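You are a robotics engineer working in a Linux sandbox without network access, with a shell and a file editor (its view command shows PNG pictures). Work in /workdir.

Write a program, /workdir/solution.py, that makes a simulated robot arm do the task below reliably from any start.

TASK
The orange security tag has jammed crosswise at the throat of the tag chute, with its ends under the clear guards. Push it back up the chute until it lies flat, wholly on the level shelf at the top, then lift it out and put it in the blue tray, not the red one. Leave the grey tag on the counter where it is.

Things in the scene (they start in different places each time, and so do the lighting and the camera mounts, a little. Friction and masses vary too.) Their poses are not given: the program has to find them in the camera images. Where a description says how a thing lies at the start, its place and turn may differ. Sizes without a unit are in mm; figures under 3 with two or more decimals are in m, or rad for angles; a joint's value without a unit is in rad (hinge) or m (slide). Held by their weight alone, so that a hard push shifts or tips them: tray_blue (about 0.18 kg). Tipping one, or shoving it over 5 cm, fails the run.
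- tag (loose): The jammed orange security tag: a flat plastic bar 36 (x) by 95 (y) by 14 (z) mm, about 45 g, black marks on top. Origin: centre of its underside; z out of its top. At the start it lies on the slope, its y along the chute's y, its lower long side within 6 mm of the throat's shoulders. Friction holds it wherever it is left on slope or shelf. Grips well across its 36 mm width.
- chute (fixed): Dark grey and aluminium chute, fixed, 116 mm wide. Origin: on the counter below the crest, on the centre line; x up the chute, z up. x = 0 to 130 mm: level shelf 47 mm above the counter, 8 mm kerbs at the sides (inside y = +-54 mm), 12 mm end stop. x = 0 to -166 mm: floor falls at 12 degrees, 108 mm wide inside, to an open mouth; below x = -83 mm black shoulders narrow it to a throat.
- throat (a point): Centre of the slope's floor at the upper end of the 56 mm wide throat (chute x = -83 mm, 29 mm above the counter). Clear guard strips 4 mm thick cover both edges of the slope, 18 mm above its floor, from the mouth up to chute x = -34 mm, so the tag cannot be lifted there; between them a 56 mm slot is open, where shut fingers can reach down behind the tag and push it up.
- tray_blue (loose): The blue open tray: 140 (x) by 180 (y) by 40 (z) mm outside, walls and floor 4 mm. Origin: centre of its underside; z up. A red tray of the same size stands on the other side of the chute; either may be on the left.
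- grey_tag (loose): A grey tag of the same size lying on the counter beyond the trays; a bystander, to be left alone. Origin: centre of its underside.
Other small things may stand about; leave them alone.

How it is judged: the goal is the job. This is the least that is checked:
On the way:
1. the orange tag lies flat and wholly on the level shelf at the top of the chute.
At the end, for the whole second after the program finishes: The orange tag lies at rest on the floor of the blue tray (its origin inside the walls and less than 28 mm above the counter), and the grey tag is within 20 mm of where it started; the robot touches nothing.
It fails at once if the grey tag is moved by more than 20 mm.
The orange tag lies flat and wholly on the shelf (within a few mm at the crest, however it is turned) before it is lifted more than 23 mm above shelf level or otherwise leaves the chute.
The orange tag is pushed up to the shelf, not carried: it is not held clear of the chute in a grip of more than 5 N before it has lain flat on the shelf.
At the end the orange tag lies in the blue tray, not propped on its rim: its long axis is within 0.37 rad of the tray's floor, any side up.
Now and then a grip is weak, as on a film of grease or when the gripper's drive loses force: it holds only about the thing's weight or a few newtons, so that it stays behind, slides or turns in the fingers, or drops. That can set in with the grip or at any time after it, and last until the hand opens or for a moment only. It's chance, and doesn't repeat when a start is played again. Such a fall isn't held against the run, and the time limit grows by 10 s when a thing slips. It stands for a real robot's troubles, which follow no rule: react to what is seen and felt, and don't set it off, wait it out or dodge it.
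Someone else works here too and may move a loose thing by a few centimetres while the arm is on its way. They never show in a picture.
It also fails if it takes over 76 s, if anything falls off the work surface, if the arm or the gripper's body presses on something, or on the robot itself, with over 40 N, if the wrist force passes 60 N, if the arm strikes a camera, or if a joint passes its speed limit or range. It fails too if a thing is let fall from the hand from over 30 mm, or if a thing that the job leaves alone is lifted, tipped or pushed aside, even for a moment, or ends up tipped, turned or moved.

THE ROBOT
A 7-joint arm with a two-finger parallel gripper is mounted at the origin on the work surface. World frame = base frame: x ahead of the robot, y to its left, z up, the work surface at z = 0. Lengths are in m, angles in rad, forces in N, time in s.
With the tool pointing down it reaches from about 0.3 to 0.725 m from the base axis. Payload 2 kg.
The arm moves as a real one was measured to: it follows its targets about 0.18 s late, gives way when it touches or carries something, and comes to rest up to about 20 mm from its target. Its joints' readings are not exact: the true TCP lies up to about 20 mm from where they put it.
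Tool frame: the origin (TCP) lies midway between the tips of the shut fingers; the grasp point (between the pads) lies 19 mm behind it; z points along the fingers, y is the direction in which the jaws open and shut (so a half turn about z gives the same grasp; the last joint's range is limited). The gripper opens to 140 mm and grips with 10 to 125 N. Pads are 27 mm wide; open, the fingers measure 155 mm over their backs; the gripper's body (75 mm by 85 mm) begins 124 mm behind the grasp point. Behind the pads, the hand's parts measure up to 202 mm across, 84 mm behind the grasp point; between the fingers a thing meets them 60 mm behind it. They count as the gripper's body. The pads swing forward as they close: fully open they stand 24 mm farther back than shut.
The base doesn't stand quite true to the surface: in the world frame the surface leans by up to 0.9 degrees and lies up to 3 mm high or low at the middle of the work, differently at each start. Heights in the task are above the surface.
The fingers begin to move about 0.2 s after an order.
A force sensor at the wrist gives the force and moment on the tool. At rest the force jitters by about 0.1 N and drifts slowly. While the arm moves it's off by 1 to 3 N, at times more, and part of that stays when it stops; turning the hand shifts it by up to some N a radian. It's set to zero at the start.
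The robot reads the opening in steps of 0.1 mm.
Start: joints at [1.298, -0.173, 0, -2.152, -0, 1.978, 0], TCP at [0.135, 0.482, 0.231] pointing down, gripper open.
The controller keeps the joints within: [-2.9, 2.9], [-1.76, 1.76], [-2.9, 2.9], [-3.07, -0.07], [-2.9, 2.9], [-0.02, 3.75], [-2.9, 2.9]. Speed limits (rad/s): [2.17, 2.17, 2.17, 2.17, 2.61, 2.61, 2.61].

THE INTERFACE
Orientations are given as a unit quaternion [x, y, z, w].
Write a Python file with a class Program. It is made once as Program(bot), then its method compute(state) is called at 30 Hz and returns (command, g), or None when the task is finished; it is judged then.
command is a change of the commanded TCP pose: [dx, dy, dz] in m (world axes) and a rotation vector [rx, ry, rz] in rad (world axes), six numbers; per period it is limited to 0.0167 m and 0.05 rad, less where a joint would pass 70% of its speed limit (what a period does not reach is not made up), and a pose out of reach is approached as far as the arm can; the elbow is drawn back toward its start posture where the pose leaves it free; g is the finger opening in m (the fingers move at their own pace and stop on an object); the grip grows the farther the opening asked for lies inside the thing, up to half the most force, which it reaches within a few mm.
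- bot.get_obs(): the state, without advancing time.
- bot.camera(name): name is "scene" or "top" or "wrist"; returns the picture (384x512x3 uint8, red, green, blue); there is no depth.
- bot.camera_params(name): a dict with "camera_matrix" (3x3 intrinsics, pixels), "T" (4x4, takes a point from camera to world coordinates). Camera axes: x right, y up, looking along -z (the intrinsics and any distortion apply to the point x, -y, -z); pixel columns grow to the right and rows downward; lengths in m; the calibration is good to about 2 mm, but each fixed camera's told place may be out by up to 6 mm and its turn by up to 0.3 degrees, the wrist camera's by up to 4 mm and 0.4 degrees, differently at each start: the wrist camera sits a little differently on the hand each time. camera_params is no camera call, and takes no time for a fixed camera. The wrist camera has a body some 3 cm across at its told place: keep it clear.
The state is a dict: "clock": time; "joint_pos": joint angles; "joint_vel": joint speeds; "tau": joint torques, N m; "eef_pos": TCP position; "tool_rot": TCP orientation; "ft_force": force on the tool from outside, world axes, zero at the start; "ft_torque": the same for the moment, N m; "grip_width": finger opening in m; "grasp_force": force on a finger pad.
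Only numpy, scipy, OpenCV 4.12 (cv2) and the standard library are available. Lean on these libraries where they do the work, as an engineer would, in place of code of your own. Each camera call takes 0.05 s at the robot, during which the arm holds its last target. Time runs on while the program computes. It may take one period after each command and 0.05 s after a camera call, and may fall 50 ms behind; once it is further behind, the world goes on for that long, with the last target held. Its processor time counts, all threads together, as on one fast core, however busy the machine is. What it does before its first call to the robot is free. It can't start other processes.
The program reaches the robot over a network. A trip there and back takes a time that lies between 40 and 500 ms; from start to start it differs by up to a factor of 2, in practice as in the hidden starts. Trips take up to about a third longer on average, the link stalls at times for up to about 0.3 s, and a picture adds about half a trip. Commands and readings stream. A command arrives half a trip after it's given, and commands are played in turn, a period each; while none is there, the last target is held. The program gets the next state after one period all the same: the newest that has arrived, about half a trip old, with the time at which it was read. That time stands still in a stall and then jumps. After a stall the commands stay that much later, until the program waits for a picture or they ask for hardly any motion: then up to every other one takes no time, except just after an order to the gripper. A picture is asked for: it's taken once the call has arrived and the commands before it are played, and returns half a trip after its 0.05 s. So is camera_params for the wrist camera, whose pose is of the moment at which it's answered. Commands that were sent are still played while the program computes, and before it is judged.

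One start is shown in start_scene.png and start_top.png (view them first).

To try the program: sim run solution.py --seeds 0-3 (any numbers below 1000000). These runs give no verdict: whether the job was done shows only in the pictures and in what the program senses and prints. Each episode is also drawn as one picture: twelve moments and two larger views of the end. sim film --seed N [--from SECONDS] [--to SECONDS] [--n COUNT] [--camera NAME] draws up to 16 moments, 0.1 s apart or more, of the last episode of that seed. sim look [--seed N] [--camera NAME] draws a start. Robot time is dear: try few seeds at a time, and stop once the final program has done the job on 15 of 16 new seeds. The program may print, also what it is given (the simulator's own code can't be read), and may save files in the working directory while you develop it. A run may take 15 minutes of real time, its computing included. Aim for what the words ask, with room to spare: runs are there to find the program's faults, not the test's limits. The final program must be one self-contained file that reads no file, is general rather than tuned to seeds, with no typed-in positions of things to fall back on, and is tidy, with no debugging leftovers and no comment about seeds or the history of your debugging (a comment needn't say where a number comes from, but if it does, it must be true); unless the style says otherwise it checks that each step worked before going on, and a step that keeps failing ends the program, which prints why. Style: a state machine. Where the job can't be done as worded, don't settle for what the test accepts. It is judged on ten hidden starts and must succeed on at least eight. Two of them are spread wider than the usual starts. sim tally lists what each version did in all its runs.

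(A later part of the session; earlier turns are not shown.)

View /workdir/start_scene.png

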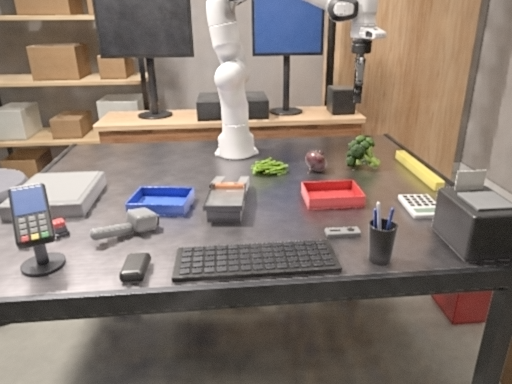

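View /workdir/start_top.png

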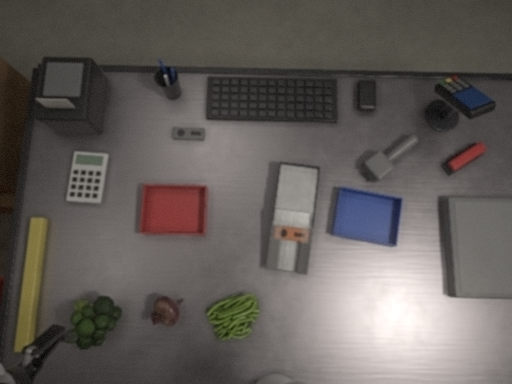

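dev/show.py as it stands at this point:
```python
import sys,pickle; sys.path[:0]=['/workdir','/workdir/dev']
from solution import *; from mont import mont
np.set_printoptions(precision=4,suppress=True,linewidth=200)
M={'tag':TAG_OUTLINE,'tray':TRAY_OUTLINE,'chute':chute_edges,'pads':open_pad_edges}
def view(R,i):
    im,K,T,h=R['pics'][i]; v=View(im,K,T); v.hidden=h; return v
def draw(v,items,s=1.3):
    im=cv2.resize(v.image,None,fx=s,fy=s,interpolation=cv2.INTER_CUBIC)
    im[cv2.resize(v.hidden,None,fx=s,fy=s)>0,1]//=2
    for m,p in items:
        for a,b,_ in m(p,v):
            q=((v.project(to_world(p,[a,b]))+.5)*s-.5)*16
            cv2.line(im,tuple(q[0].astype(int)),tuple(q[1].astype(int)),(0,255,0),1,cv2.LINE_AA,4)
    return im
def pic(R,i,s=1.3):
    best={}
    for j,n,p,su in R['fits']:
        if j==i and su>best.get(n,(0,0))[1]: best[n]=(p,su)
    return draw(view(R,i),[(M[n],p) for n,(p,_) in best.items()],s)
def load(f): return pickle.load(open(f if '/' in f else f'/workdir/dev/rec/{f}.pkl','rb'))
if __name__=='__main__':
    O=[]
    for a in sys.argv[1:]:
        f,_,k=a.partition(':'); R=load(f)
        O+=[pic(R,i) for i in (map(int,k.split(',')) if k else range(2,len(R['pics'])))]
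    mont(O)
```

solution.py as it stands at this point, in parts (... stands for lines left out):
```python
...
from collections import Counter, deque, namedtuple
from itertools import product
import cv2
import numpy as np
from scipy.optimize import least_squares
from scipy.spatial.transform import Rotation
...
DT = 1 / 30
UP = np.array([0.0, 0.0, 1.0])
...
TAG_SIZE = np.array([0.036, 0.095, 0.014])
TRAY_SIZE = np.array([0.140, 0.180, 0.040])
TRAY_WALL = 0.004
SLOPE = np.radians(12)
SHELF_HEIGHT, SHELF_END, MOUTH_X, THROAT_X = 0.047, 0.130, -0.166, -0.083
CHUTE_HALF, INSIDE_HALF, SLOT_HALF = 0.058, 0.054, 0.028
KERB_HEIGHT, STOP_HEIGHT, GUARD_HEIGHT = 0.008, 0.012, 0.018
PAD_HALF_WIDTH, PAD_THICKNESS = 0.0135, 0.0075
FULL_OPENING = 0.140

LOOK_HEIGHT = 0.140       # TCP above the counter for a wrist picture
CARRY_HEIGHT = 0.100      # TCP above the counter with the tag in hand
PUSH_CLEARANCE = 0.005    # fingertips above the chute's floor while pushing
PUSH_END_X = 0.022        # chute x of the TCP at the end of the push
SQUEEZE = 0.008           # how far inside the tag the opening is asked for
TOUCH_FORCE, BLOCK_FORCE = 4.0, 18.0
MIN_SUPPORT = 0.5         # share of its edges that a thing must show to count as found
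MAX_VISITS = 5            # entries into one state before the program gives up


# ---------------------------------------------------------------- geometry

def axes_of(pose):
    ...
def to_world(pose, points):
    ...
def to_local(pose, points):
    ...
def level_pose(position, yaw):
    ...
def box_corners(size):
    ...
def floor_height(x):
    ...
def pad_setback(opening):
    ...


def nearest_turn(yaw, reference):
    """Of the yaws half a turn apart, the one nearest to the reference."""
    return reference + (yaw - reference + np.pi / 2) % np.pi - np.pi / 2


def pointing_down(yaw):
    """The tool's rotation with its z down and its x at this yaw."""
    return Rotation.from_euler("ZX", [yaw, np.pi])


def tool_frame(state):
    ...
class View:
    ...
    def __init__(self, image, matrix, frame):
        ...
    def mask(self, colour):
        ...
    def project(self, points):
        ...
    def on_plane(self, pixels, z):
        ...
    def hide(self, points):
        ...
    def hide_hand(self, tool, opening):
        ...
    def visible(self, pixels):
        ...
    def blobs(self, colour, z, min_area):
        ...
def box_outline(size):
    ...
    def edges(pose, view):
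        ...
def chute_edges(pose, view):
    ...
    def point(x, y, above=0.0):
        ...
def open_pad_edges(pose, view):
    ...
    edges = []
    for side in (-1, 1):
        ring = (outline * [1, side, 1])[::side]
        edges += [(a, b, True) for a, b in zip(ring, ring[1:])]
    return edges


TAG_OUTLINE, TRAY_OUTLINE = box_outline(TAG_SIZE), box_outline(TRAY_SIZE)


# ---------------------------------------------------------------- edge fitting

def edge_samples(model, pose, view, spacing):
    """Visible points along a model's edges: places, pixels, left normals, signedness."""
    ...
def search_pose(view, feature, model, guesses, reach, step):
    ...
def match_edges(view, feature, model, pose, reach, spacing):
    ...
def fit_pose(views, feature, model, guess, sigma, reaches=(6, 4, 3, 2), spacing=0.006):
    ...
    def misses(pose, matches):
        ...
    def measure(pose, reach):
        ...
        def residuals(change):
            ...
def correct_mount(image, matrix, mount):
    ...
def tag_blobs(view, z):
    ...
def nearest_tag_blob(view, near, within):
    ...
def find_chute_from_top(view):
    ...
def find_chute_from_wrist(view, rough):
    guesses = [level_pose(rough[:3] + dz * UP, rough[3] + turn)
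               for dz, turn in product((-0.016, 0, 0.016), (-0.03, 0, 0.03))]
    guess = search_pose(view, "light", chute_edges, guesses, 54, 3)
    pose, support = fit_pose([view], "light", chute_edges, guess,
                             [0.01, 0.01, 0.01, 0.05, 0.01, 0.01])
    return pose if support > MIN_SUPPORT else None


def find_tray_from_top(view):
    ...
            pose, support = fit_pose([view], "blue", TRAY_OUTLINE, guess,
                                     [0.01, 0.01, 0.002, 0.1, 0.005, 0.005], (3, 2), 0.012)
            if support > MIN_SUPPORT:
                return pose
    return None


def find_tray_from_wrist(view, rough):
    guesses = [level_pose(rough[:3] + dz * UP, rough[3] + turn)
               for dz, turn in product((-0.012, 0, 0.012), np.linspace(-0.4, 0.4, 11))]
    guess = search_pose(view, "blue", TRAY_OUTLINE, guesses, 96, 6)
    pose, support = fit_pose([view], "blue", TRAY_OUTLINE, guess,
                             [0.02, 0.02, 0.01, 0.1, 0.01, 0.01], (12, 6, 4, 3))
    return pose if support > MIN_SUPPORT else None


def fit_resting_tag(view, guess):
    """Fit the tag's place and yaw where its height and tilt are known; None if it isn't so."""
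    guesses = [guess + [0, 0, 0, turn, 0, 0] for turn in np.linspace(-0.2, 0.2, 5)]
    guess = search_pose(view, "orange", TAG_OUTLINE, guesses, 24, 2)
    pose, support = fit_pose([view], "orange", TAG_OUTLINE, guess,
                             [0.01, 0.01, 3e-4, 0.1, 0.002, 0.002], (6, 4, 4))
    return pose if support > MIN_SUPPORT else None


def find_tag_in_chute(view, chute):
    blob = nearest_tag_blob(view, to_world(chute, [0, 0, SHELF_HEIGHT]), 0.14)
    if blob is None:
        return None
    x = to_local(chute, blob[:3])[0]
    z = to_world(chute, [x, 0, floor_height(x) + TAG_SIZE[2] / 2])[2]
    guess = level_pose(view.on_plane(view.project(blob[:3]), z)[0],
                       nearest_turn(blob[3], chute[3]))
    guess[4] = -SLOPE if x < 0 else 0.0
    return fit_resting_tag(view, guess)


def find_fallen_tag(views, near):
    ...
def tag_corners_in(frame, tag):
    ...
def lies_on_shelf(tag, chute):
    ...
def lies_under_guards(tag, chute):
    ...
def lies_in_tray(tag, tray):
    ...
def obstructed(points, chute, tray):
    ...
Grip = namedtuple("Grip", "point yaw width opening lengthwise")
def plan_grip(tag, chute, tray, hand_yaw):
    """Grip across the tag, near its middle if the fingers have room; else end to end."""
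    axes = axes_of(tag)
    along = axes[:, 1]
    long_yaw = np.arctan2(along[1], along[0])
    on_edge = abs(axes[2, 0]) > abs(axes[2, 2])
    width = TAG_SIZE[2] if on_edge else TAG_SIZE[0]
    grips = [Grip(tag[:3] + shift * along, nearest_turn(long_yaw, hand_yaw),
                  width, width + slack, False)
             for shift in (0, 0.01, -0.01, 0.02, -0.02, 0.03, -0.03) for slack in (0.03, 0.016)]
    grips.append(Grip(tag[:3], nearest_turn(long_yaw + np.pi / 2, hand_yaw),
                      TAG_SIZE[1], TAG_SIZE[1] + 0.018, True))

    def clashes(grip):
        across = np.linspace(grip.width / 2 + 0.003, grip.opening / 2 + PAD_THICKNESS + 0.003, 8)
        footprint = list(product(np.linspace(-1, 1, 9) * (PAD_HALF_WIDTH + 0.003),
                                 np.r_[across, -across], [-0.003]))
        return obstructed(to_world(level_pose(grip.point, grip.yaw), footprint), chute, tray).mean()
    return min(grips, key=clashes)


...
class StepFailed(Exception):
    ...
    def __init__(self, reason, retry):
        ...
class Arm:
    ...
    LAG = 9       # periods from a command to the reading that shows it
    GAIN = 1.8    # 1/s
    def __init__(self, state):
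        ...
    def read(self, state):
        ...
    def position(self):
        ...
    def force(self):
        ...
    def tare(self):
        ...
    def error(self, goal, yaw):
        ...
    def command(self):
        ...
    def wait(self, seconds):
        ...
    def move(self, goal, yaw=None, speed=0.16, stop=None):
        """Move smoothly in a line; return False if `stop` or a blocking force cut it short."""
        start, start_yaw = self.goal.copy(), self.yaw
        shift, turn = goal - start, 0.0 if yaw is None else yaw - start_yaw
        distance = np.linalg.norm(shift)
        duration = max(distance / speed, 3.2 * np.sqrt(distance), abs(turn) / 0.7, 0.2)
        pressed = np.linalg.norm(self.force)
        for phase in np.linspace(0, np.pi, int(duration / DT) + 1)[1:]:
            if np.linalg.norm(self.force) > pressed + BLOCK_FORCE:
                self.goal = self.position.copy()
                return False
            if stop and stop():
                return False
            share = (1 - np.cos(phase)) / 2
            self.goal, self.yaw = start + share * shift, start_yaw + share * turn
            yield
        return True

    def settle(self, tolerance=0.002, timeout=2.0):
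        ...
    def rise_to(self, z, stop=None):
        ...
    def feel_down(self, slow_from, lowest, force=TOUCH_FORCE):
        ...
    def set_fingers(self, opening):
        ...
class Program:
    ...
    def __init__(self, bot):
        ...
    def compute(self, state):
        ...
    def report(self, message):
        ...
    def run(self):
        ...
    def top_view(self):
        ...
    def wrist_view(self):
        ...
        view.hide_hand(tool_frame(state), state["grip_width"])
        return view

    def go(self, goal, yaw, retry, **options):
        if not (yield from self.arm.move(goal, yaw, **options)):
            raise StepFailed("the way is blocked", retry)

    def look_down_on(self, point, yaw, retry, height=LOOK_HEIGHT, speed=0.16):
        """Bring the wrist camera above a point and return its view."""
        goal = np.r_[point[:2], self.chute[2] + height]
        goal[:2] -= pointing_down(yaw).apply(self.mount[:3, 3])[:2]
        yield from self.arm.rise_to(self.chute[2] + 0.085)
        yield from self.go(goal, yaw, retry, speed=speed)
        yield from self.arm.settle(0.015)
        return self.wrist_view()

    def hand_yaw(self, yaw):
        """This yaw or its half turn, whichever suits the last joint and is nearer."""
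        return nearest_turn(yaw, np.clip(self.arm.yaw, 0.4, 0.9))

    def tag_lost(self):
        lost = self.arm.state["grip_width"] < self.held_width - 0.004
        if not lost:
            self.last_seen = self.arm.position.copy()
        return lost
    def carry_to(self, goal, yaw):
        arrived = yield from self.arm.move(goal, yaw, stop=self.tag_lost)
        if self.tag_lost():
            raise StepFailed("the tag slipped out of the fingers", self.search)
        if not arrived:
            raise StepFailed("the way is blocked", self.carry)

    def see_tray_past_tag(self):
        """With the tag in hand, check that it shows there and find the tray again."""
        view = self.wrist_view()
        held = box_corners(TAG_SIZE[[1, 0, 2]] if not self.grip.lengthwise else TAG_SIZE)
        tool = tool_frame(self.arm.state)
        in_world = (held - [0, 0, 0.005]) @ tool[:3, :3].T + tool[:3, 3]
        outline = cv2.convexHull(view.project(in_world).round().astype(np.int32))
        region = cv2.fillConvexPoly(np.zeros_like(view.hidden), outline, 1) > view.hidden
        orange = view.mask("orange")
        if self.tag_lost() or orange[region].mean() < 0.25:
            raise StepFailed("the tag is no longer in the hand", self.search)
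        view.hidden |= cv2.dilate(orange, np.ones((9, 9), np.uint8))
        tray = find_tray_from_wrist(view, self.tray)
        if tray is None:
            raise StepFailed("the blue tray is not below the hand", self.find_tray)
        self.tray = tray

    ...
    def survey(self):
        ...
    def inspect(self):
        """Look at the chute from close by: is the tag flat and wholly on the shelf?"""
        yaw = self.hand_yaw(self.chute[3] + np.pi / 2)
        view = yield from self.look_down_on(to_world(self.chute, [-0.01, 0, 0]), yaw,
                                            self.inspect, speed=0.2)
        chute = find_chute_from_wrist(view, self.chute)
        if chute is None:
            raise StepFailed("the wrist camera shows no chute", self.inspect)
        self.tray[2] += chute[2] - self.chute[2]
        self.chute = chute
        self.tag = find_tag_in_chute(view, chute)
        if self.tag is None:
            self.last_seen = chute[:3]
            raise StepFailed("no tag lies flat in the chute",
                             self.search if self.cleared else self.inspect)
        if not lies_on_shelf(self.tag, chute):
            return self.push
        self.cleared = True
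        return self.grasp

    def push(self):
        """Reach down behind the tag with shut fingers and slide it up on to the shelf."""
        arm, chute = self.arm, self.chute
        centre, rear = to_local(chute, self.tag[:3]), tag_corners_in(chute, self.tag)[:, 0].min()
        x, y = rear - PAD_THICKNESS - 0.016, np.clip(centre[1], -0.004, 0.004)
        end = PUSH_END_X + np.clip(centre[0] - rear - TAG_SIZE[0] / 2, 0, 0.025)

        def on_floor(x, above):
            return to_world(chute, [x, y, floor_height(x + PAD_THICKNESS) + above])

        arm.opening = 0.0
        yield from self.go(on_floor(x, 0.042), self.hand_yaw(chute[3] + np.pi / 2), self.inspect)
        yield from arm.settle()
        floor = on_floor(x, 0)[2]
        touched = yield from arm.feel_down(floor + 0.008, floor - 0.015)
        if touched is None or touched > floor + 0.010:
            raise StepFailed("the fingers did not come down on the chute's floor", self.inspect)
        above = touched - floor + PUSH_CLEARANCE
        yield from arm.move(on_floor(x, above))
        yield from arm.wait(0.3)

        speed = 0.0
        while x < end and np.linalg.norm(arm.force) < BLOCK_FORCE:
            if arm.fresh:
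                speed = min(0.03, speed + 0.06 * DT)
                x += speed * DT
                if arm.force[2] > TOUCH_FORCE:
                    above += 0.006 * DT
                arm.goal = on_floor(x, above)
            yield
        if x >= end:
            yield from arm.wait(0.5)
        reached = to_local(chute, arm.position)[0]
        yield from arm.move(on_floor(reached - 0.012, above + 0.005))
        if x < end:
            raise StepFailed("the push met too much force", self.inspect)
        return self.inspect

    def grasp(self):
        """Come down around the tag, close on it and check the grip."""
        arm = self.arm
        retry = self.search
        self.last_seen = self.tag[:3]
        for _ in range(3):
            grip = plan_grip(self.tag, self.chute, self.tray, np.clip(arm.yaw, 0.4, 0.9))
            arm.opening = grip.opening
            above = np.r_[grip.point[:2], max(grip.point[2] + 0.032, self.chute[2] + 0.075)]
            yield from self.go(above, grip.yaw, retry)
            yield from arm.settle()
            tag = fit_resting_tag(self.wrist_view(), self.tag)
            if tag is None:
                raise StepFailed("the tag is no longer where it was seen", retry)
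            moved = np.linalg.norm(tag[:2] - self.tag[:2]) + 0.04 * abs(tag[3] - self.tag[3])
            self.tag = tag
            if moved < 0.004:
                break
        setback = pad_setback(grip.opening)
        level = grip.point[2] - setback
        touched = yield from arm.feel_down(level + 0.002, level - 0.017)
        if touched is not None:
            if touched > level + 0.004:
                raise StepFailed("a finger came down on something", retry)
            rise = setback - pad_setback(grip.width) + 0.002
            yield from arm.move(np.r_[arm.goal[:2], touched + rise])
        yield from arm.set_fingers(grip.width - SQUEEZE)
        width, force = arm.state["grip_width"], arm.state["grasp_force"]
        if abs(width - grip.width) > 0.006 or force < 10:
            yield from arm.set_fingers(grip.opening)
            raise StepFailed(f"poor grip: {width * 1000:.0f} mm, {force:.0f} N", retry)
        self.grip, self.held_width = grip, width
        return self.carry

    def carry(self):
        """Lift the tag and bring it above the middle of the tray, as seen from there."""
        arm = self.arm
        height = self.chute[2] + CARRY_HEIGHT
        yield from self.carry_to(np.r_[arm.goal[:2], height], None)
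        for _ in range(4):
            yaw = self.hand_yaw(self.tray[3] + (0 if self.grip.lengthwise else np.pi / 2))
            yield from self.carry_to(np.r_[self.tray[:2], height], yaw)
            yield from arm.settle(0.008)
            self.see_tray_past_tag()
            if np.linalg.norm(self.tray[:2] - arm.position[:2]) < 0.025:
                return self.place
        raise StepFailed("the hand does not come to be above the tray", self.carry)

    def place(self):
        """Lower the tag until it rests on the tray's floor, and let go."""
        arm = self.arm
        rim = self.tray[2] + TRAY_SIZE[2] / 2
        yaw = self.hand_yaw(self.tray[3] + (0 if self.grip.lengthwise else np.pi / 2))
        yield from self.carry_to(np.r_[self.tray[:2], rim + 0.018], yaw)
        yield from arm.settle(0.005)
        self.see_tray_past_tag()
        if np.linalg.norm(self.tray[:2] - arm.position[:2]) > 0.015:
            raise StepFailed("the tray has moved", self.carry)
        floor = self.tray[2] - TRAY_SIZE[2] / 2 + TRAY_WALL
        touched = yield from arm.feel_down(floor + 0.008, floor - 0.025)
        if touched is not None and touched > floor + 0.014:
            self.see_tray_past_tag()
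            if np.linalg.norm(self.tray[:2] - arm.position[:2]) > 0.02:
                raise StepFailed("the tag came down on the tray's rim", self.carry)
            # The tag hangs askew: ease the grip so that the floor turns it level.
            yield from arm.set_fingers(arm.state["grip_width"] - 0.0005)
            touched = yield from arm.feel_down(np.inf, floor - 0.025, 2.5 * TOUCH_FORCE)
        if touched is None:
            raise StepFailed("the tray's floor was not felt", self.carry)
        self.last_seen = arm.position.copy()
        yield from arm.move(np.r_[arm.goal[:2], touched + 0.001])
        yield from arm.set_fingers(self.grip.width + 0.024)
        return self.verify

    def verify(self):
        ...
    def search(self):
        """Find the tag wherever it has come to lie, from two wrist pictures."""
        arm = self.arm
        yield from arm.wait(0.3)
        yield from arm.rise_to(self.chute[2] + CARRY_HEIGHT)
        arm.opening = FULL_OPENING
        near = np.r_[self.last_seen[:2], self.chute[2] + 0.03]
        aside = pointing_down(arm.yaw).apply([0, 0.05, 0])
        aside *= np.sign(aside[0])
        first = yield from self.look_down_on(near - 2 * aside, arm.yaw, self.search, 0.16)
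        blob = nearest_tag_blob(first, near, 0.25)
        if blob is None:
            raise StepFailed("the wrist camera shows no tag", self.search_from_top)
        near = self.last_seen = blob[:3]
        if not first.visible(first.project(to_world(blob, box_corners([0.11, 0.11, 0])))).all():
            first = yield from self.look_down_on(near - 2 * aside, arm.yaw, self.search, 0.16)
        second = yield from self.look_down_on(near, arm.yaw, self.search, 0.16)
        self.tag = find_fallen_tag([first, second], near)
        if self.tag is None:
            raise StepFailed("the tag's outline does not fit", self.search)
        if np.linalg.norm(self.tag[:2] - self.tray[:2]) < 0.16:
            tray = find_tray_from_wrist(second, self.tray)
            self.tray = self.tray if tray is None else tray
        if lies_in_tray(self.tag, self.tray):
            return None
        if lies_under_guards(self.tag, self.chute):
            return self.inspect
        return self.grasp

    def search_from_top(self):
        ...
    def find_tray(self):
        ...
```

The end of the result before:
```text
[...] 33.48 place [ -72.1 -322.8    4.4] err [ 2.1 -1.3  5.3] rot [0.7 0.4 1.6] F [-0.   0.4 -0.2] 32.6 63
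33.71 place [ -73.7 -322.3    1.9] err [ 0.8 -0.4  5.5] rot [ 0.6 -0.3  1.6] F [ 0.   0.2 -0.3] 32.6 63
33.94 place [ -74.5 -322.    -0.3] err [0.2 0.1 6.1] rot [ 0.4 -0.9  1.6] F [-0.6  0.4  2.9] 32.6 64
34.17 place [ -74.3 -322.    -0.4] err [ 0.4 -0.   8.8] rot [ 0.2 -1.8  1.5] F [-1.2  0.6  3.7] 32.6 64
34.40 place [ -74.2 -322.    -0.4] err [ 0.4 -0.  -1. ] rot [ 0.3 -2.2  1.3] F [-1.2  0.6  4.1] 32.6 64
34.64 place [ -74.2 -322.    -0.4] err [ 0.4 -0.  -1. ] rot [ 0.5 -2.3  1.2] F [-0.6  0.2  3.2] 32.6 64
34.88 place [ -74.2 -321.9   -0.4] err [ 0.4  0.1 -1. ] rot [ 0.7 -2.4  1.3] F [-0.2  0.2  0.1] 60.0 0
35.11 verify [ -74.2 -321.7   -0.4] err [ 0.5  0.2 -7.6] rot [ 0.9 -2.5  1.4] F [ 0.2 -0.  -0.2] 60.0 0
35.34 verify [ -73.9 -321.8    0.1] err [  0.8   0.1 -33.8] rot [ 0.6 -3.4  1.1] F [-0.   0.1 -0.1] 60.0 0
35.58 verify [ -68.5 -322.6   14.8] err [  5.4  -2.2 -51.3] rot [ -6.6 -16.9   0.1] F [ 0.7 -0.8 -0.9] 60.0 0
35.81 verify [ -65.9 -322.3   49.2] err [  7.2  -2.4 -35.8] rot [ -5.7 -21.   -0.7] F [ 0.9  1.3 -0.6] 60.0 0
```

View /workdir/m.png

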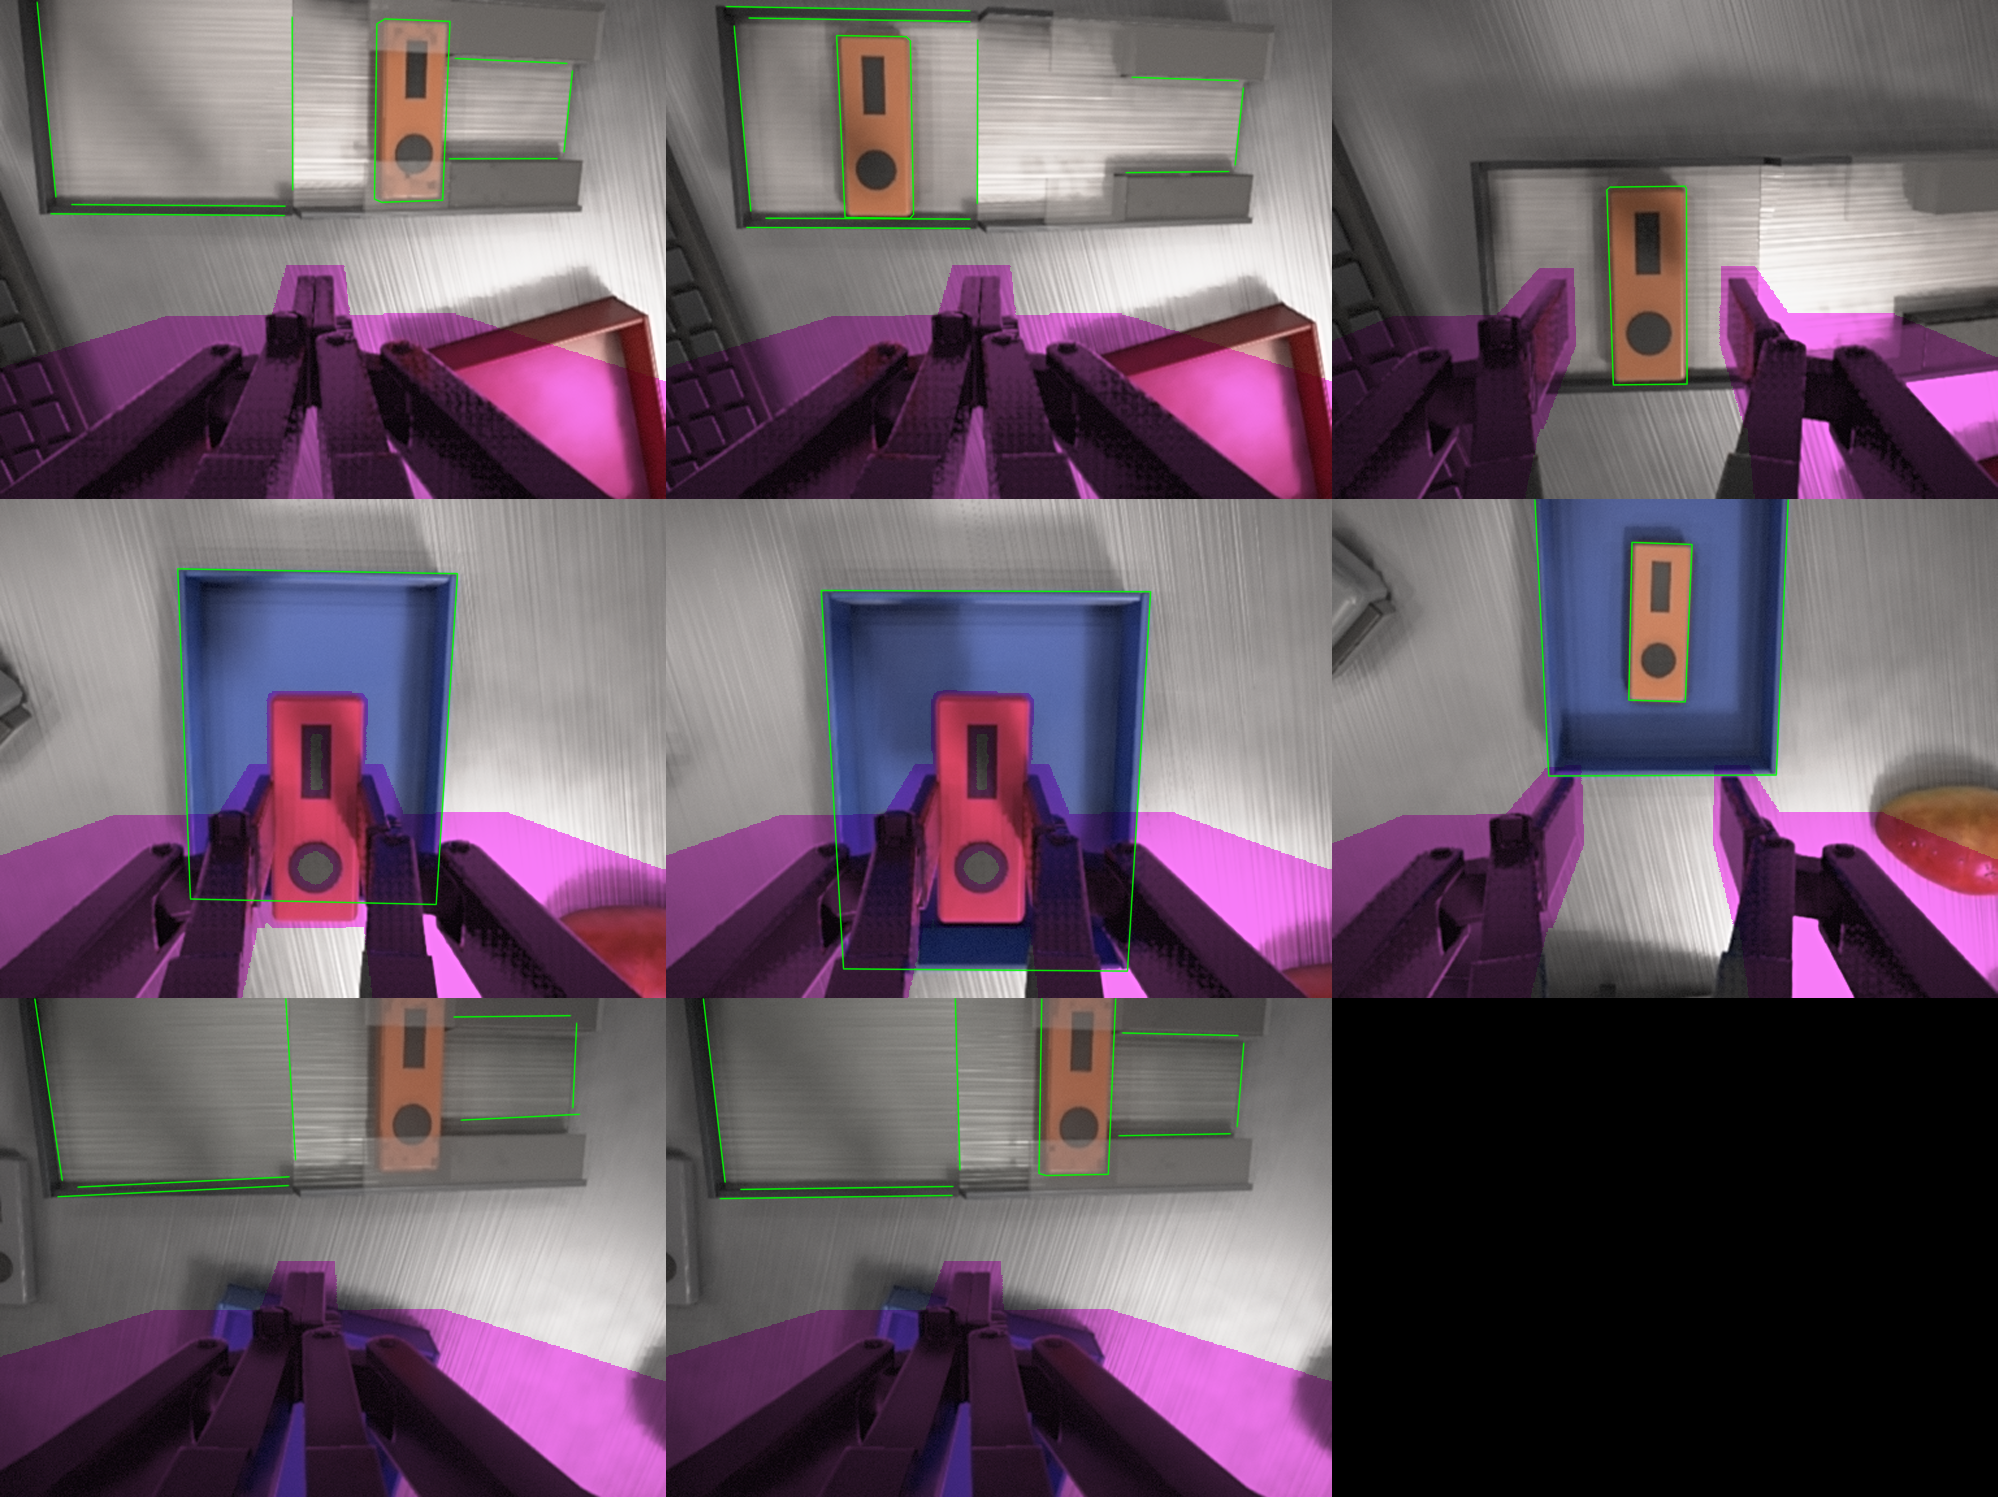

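```bash
cd /workdir; cat > dev/t3.py <<'E'
from show import *
C=[]
for f in ('1799214628203','1799214599739'):
    R=load(f); C+=[(view(R,j),p) for j,n,p,s in R['fits'] if n=='tag'][:4]
for size in [(36,95,14),(35,94,12),(35,93.5,11),(34.5,93.5,12),(34,93,12),(34,93,10),(33.5,92.5,12)]:
    m=box_outline(np.array(size)*1e-3)
    print(size,np.array([fit_pose([v],'orange',m,p,[.01,.01,3e-4,.1,.002,.002],(6,4,4))[1] for v,p in C]).round(2),np.array([fit_pose([v],'orange',m,p,[.01,.01,.02,.1,.002,.002],(6,4,4))[0][2]-p[2] for v,p in C])*1e3)
E
python3 dev/t3.py
```

```text
(36, 95, 14) [0.57 1.   0.91 1.   0.39 0.36 0.4  0.38] [ -8.1669  -1.2649  -3.122   -1.3624 -29.1746 -13.1623 -12.9541 -13.6224]
(35, 94, 12) [0.83 0.79 0.98 1.   0.79 0.71 0.7  0.72] [ -1.6149   4.8684   1.9774   4.8314 -15.7998  -5.7189  -5.6957  -5.8259]
(35, 93.5, 11) [0.88 0.75 0.98 1.   0.81 0.8  0.79 0.78] [  0.4772   6.6961   3.2838   6.7608 -12.8523  -3.3072  -3.3556  -3.1757]
(34.5, 93.5, 12) [0.88 0.75 0.98 1.   0.85 0.83 0.79 0.83] [  0.7808   7.1591   4.012    7.4516 -11.9533  -3.5011  -3.3516  -3.1579]
(34, 93, 12) [0.91 0.75 0.87 1.   0.87 0.89 0.83 0.89] [ 2.964   9.4983  5.6153  9.9418 -7.7231 -0.7712 -1.0387 -0.5987]
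(34, 93, 10) [0.89 0.71 0.71 0.84 0.91 0.89 0.88 0.9 ] [ 4.6745 10.8524  7.0787 10.9783 -2.3194  1.8204  1.5955  1.731 ]
(33.5, 92.5, 12) [0.87 0.8  0.39 0.36 0.91 0.89 0.9  0.9 ] [ 5.0956 11.6732  7.2979 12.2619 -3.8822  1.7449  1.7079  1.9831]
```

```bash
cd /workdir; python3 - <<'E'
s=open('solution.py').read()
def rep(a,b,n=1):
    global s
    assert s.count(a)==n,(a,s.count(a)); s=s.replace(a,b)
rep("TAG_OUTLINE, TRAY_OUTLINE = box_outline(TAG_SIZE), box_outline(TRAY_SIZE)","TAG_OUTLINE = box_outline(TAG_SIZE - 0.001)   # its edges are rounded\nTRAY_OUTLINE = box_outline(TRAY_SIZE)")
rep("< 1.5)))","< 1.8)))")
rep("LOOK_HEIGHT = 0.140       # TCP above the counter for a wrist picture\n","LOOK_HEIGHT = 0.160       # TCP above the counter for a wrist picture\nLOOK_ASIDE = 0.042        # and to the side, so that the fingers hide nothing\n")
rep("SQUEEZE = 0.008 ","SQUEEZE = 0.011 ")
rep("MIN_SUPPORT = 0.5 ","WRIST_TURN = 2.6          # most that the last joint is turned either way\nMIN_SUPPORT = 0.5 ")
rep("product((-0.016, 0, 0.016), (-0.03, 0, 0.03))]\n    guess = search_pose(view, \"light\", chute_edges, guesses, 54, 3)","product((-0.016, 0, 0.016), np.linspace(-0.045, 0.045, 7))]\n    guess = search_pose(view, \"light\", chute_edges, guesses, 54, 3)")
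a=s.index("def find_tray_from_wrist"); b=s.index("def fit_resting_tag")
s=s[:a]+'''def find_tray_from_wrist(view, rough):
    """Lay the tray's silhouette over what shows of the blue, then fit its edges."""
    shrink, margin = 4, 36
    evidence = (2.0 * view.mask("blue") - 1) * (view.hidden == 0)
    evidence = cv2.resize(evidence.astype(np.float32), None, fx=1 / shrink, fy=1 / shrink,
                          interpolation=cv2.INTER_AREA)
    evidence = cv2.copyMakeBorder(evidence, *[2 * margin] * 4, cv2.BORDER_CONSTANT)

    def placed(guess):
        corners = view.project(to_world(guess, box_corners(TRAY_SIZE))) / shrink + margin
        shape = np.zeros(np.subtract(evidence.shape, 2 * margin), np.float32)
        cv2.fillConvexPoly(shape, cv2.convexHull(corners.round().astype(np.int32)), 1.0)
        _, score, _, place = cv2.minMaxLoc(cv2.matchTemplate(evidence, shape, cv2.TM_CCORR))
        pixel = view.project(guess[:3]) + shrink * (np.array(place) - margin)
        return score, level_pose(view.on_plane(pixel, guess[2])[0], guess[3])

    guess = rough
    for turns in (np.linspace(-0.6, 0.6, 9), np.linspace(-0.12, 0.12, 7)):
        tries = [placed(level_pose(guess[:3], guess[3] + turn)) for turn in turns]
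        guess = max(tries, key=lambda attempt: attempt[0])[1]
    pose, support = fit_pose([view], "blue", TRAY_OUTLINE, guess,
                             [0.02, 0.02, 0.01, 0.1, 0.01, 0.01], (12, 6, 4, 3))
    return pose if support > 0.7 else None


'''+s[b:]
rep("guesses, 24, 2)","guesses, 40, 2)")
rep('''def pointing_down(yaw):''','''def within_wrist_range(yaw, point):
    bearing = np.arctan2(point[1], point[0])
    return float(np.clip(yaw, bearing - WRIST_TURN, bearing + WRIST_TURN))


def hand_yaw_for(yaw, point, present, slack=0.0):
    """This yaw or its half turn: the nearer, unless the last joint falls short by over `slack`."""
    yaw = nearest_turn(yaw, present)
    excess = yaw - within_wrist_range(yaw, point)
    if abs(excess) > slack:
        yaw -= np.sign(excess) * np.pi
    return within_wrist_range(yaw, point)


def pointing_down(yaw):''')
rep("nearest_turn(long_yaw, hand_yaw),\n                  width","hand_yaw_for(long_yaw, tag, hand_yaw),\n                  width")
rep("nearest_turn(long_yaw + np.pi / 2, hand_yaw)","hand_yaw_for(long_yaw + np.pi / 2, tag, hand_yaw)")
rep("self.tray, np.clip(arm.yaw, 0.4, 0.9))","self.tray, arm.yaw)")
rep('''    def hand_yaw(self, yaw):
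        """This yaw or its half turn, whichever suits the last joint and is nearer."""
        return nearest_turn(yaw, np.clip(self.arm.yaw, 0.4, 0.9))
''','''    def chute_yaw(self):
        """The hand's yaw that makes the jaws open along the chute."""
        return hand_yaw_for(self.chute[3] + np.pi / 2, self.chute, self.arm.yaw)

    def tray_yaw(self):
        """The hand's yaw that lays the held tag about along the tray."""
        along = self.tray[3] + (0 if self.grip.lengthwise else np.pi / 2)
        return hand_yaw_for(along, self.tray, self.arm.yaw, 0.2 if self.grip.lengthwise else 0.8)
''')
rep("        yaw = self.hand_yaw(self.chute[3] + np.pi / 2)\n","")
rep("self.hand_yaw(chute[3] + np.pi / 2)","self.chute_yaw()")
rep('''            yaw = self.hand_yaw(self.tray[3] + (0 if self.grip.lengthwise else np.pi / 2))
            yield from self.carry_to(np.r_[self.tray[:2], height], yaw)''','''            yield from self.carry_to(np.r_[self.tray[:2], height], self.tray_yaw())''')
rep('''        yaw = self.hand_yaw(self.tray[3] + (0 if self.grip.lengthwise else np.pi / 2))
        yield from self.carry_to(np.r_[self.tray[:2], rim + 0.018], yaw)''','''        yield from self.carry_to(np.r_[self.tray[:2], rim + 0.018], self.tray_yaw())''')
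rep('''        shift, turn = goal - start, 0.0 if yaw is None else yaw - start_yaw
''','''        shift = goal - start
        turn = within_wrist_range(start_yaw if yaw is None else yaw, goal) - start_yaw
''')
rep('''    def look_down_on(self, point, yaw, retry, height=LOOK_HEIGHT, speed=0.16):
        """Bring the wrist camera above a point and return its view."""
        goal = np.r_[point[:2], self.chute[2] + height]
        goal[:2] -= pointing_down(yaw).apply(self.mount[:3, 3])[:2]
''','''    def look_down_on(self, point, yaw, retry, speed=0.16):
        """Bring the wrist camera above a point and return its view."""
        goal = np.r_[point[:2], self.chute[2] + LOOK_HEIGHT]
        goal += pointing_down(yaw).apply([LOOK_ASIDE, 0, 0])
''')
rep(", self.search, 0.16)",", self.search)",3)
rep('''        view = yield from self.look_down_on(to_world(self.chute, [-0.01, 0, 0]), yaw,
                                            self.inspect, speed=0.2)
        chute = find_chute_from_wrist(view, self.chute)
        if chute is None:
            raise StepFailed("the wrist camera shows no chute", self.inspect)
        self.tray[2] += chute[2] - self.chute[2]
        self.chute = chute
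        self.tag = find_tag_in_chute(view, chute)
        if self.tag is None:
            self.last_seen = chute[:3]
            raise StepFailed("no tag lies flat in the chute",
                             self.search if self.cleared else self.inspect)
        if not lies_on_shelf(self.tag, chute):
''','''        for x in (-0.01, -0.04, 0.02):
            view = yield from self.look_down_on(to_world(self.chute, [x, 0, 0]), self.chute_yaw(),
                                                self.inspect, speed=0.2)
            chute = find_chute_from_wrist(view, self.chute)
            if chute is not None:
                self.tray[2] += chute[2] - self.chute[2]
                self.chute, self.tag = chute, find_tag_in_chute(view, chute)
                if self.tag is not None:
                    break
        else:
            self.last_seen = self.chute[:3]
            missing = "chute" if chute is None else "tag lying flat in the chute"
            raise StepFailed(f"the wrist camera shows no {missing}",
                             self.search if self.cleared else self.inspect)
        if not lies_on_shelf(self.tag, chute):
''')
rep("        retry = self.search\n","        retry = self.inspect if lies_on_shelf(self.tag, self.chute) else self.search\n")
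rep("if self.tag_lost() or orange[region].mean() < 0.25:","if self.tag_lost() or (orange[region].mean() < 0.25 and self.arm.state[\"grasp_force\"] < 2):")
rep('arm.state["grip_width"] - 0.0005','self.grip.width - 0.001')
open('solution.py','w').write(s)
E
cat > dev/t4.py <<'E'
from show import *
import time
R=load('1799214628203')
for j,n,p,s in R['fits']:
    if n=='tray' and j>1:
        v=view(R,j)
        for d in ([0,0,0,0],[.06,0,.01,.3],[0,.07,-.01,-.4],[-.05,-.05,0,.2]):
            t=time.time();q=find_tray_from_wrist(v,p+np.r_[d,0,0]);print(None if q is None else q-p,round(time.time()-t,3))
E
python3 dev/t4.py; cat solution.py dev/wrap.py > dev/run.py; sim run dev/run.py --seeds 1-4
```

```text
[ 0.     -0.     -0.     -0.0001 -0.0002 -0.0003] 0.048
[-0.     -0.      0.      0.0002 -0.0003  0.0001] 0.045
[-0.     -0.     -0.      0.0002 -0.0001 -0.    ] 0.046
[-0.     -0.     -0.      0.     -0.     -0.0002] 0.047
[-0.     -0.     -0.     -0.0002  0.     -0.0004] 0.045
[ 0.      0.     -0.     -0.0002 -0.0002 -0.0003] 0.045
[-0.      0.     -0.      0.0001  0.     -0.0003] 0.044
[-0.      0.     -0.     -0.0001 -0.     -0.0003] 0.042
[-0.     -0.      0.      0.     -0.      0.0001] 0.05
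[-0.     -0.      0.     -0.0001 -0.      0.0001] 0.047
[ 0.     -0.     -0.     -0.0001 -0.     -0.0002] 0.045
[ 0.     -0.      0.      0.     -0.     -0.0001] 0.048
seed 1: ran (39.37 s, 0.47 s of it while the program computed)
  peaks (forces smoothed over 0.04 s; joint_speed as a share of its limit): {'wrist_N': 5.67, 'joint_speed': 0.37}
  printed:
      0.0 s  survey
             chute [ 0.5731  0.1639 -0.0005  0.2483  0.0001 -0.0001] 0.79
             tray [ 0.5192  0.3849  0.0186 -0.0042 -0.0005 -0.0004] 0.99
             pads [ 0.0021  0.0023 -0.0002 -0.0039  0.     -0.    ] 0.97
      0.0 s  inspect
             chute [ 0.5914  0.1447  0.0095  0.2619 -0.0052 -0.0079] 0.73
             tag [ 0.5283  0.1297  0.0497  0.2504 -0.2094  0.    ] 0.89
      4.3 s  push
             touch 0.0322 slow_from 0.0426 xyerr [-0.0003  0.0007] F [-1.7973 -0.6246  4.5839]
     15.8 s  inspect
             chute [ 0.5922  0.1438  0.0082  0.2493 -0.0142 -0.0107] 0.7
             tag [ 0.6421  0.1595  0.0631  0.2584 -0.0001  0.0003] 1.0
     18.6 s  grasp
             tag [ 0.6403  0.1611  0.063   0.26   -0.0001  0.    ] 1.0
             touch 0.0497 slow_from 0.0611 xyerr [ 0.0003 -0.0001] F [-1.9693 -0.535   4.1083]
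     25.8 s  carry
             tray [ 0.5362  0.3692  0.0278 -0.0089 -0.001  -0.0055] 1.0
             tray [ 0.5354  0.371   0.0278 -0.0028  0.0012  0.0088] 0.99
     29.6 s  place
             tray [ 0.5343  0.3716  0.0266  0.0009 -0.0042  0.0046] 0.98
             touch 0.0117 slow_from 0.0186 xyerr [-0.0012  0.    ] F [-1.0789 -0.7908  4.2953]
     35.3 s  verify
             tray [ 0.5361  0.3705  0.0279 -0.0104 -0.0045 -0.003 ] 1.0
             tag [0.5393 0.3714 0.0189 3.1048 0.     0.    ] 1.0
     37.7 s  done: the tag lies in the blue tray
    /workdir/dev/rec/1799214805813.pkl
seed 2: ran (39.64 s, 0.47 s of it while the program computed)
  peaks (forces smoothed over 0.04 s; joint_speed as a share of its limit): {'wrist_N': 5.91, 'joint_speed': 0.27}; upsets: ['tray_blue was moved 19 mm at 12.4 s']
  printed:
      0.0 s  survey
             chute [ 0.2568  0.2469  0.0001  5.3074 -0.0003  0.0003] 0.36
             chute [ 0.5788 -0.119  -0.0001  6.039  -0.0001  0.0002] 0.81
             tray [ 0.5576 -0.2992  0.0196  3.0102  0.0002  0.0002] 0.99
             pads [ 0.0033 -0.0017  0.001   0.0045  0.      0.    ] 0.95
      0.0 s  inspect
             chute [ 0.5795 -0.1328  0.0067  6.0308 -0.0212 -0.0069] 0.85
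             tag [ 0.5173 -0.1136  0.046   5.9972 -0.2094 -0.    ] 0.89
      5.0 s  push
             touch 0.028 slow_from 0.0379 xyerr [0.0005 0.0005] F [-2.3093 -0.0148  4.7082]
     16.1 s  inspect
             chute [ 0.5796 -0.1336  0.0061  6.0264 -0.0212 -0.0079] 0.83
             tag [ 0.6302 -0.1419  0.0614  6.0232 -0.0001  0.0003] 1.0
     18.2 s  grasp
             tag [ 0.6299 -0.1407  0.0613  6.0286 -0.0001 -0.    ] 1.0
             touch 0.0483 slow_from 0.0595 xyerr [ 0.0003 -0.0002] F [-1.3061  0.196   4.1441]
     25.7 s  carry
             tray [ 0.5703 -0.3243  0.0237  2.9922  0.0007 -0.0001] 1.0
     28.1 s  place
             tray [ 0.5706 -0.3243  0.0214  2.9882 -0.0012  0.023 ] 0.99
             touch 0.0065 slow_from 0.0134 xyerr [-0.0001 -0.0007] F [-0.7784  0.8053  4.3737]
     35.4 s  verify
             tray [ 0.5697 -0.3266  0.0232  2.9859  0.0023  0.0003] 0.95
             tag [ 0.5694 -0.3262  0.0143  2.9598  0.     -0.0001] 1.0
     38.0 s  done: the tag lies in the blue tray
    /workdir/dev/rec/1799214807684.pkl
seed 3: ran (39.36 s, 0.51 s of it while the program computed)
  peaks (forces smoothed over 0.04 s; joint_speed as a share of its limit): {'wrist_N': 6.25, 'joint_speed': 0.32}; upsets: ['tray_blue was moved 25 mm at 5.9 s']
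  printed:
      0.0 s  survey
             chute [ 0.1961  0.3851  0.0002  1.9472 -0.0005 -0.0001] 0.4
             chute [ 0.5658  0.0168 -0.0004  0.0507 -0.0003  0.0004] 0.88
             tray [ 0.5502 -0.2678  0.0189  3.1524  0.0005 -0.0001] 0.99
             pads [ 0.0001 -0.0009 -0.0017 -0.0008  0.     -0.    ] 0.97
      0.0 s  inspect
             chute [ 0.5772  0.0097 -0.0032  0.0289 -0.0056 -0.0078] 0.81
             tag [ 0.5116  0.0094  0.0371  0.0079 -0.2095  0.0001] 0.95
      4.6 s  push
             touch 0.0262 slow_from 0.0296 xyerr [0.001  0.0019] F [-2.1838 -0.3631  5.7515]
     15.6 s  inspect
             chute [ 0.5769  0.0086 -0.0032  0.0389 -0.0083 -0.0122] 0.77
             tag [0.634  0.0118 0.0515 0.0312 0.0001 0.0002] 0.87
     18.2 s  grasp
             tag [0.6299 0.0154 0.052  0.0291 0.0001 0.0006] 0.79
             tag [0.6295 0.0152 0.0525 0.0247 0.     0.001 ] 0.85
             touch 0.0494 slow_from 0.05 xyerr [ 0.0011 -0.0002] F [-1.7584 -0.0416  4.3972]
     27.1 s  carry
             tray [ 0.543  -0.2558  0.0213  3.1389  0.0008  0.014 ] 0.99
     29.9 s  place
             tray [ 0.5429 -0.2567  0.0213  3.136   0.0034  0.0125] 0.98
             touch 0.0088 slow_from 0.0133 xyerr [-0.0012 -0.001 ] F [-1.1086  0.7868  4.2389]
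     35.2 s  verify
             tray [ 0.5425 -0.2583  0.022   3.1329  0.0054  0.0127] 1.0
             tag [ 0.5445 -0.26    0.0132  3.1315  0.     -0.0001] 1.0
     37.8 s  done: the tag lies in the blue tray
    /workdir/dev/rec/1799214806032.pkl
seed 4: ran (39.3 s, 0.47 s of it while the program computed)
  peaks (forces smoothed over 0.04 s; joint_speed as a share of its limit): {'wrist_N': 6.14, 'joint_speed': 0.26}
  printed:
      0.0 s  survey
             chute [0.3247 0.8044 0.     1.9831 0.     0.    ] 0.35
             chute [ 0.553  -0.0648  0.0005  6.0316 -0.0003 -0.0004] 0.87
             tray [0.5593 0.4112 0.0181 3.1196 0.0007 0.0004] 0.99
             pads [ 0.0001 -0.0007  0.0028 -0.0036 -0.     -0.    ] 0.93
      0.0 s  inspect
             chute [ 0.5692 -0.077   0.0117  6.0221 -0.004   0.0033] 0.93
             tag [ 0.5056 -0.0611  0.0517  5.9968 -0.2093 -0.    ] 0.88
      4.5 s  push
             touch 0.0356 slow_from 0.0446 xyerr [-0.0005 -0.    ] F [-1.6386  0.2595  6.0837]
     16.0 s  inspect
             chute [ 0.5674 -0.0782  0.011   6.0131 -0.0145 -0.0045] 0.91
             tag [ 0.6198 -0.0911  0.0658  6.0144 -0.0001  0.0001] 1.0
     17.9 s  grasp
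             tag [ 0.619  -0.0899  0.0657  6.019  -0.0001 -0.0002] 1.0
             touch 0.0537 slow_from 0.0638 xyerr [0.0005 0.0006] F [-2.5197  0.2657  4.6557]
     24.2 s  carry
             tray [0.5744 0.4067 0.0292 3.1162 0.0021 0.0037] 1.0
     28.9 s  place
             tray [ 0.5734  0.4072  0.0286  3.1199  0.0049 -0.0008] 0.98
             touch 0.0142 slow_from 0.0206 xyerr [-0.0003 -0.0002] F [-0.7709 -1.4676  4.2967]
     35.0 s  verify
             tray [ 0.575   0.4059  0.0295  3.1117  0.0047 -0.004 ] 1.0
             tag [ 0.5778  0.4069  0.0206  3.0883  0.     -0.0001] 1.0
     37.7 s  done: the tag lies in the blue tray
    /workdir/dev/rec/1799214807220.pkl
seed 1 drawn, picture: /workdir/pics/film_17_1.png
seed 2 drawn, picture: /workdir/pics/film_17_2.png
seed 3 drawn, picture: /workdir/pics/film_17_3.png
seed 4 drawn, picture: /workdir/pics/film_17_4.png
4 run
```

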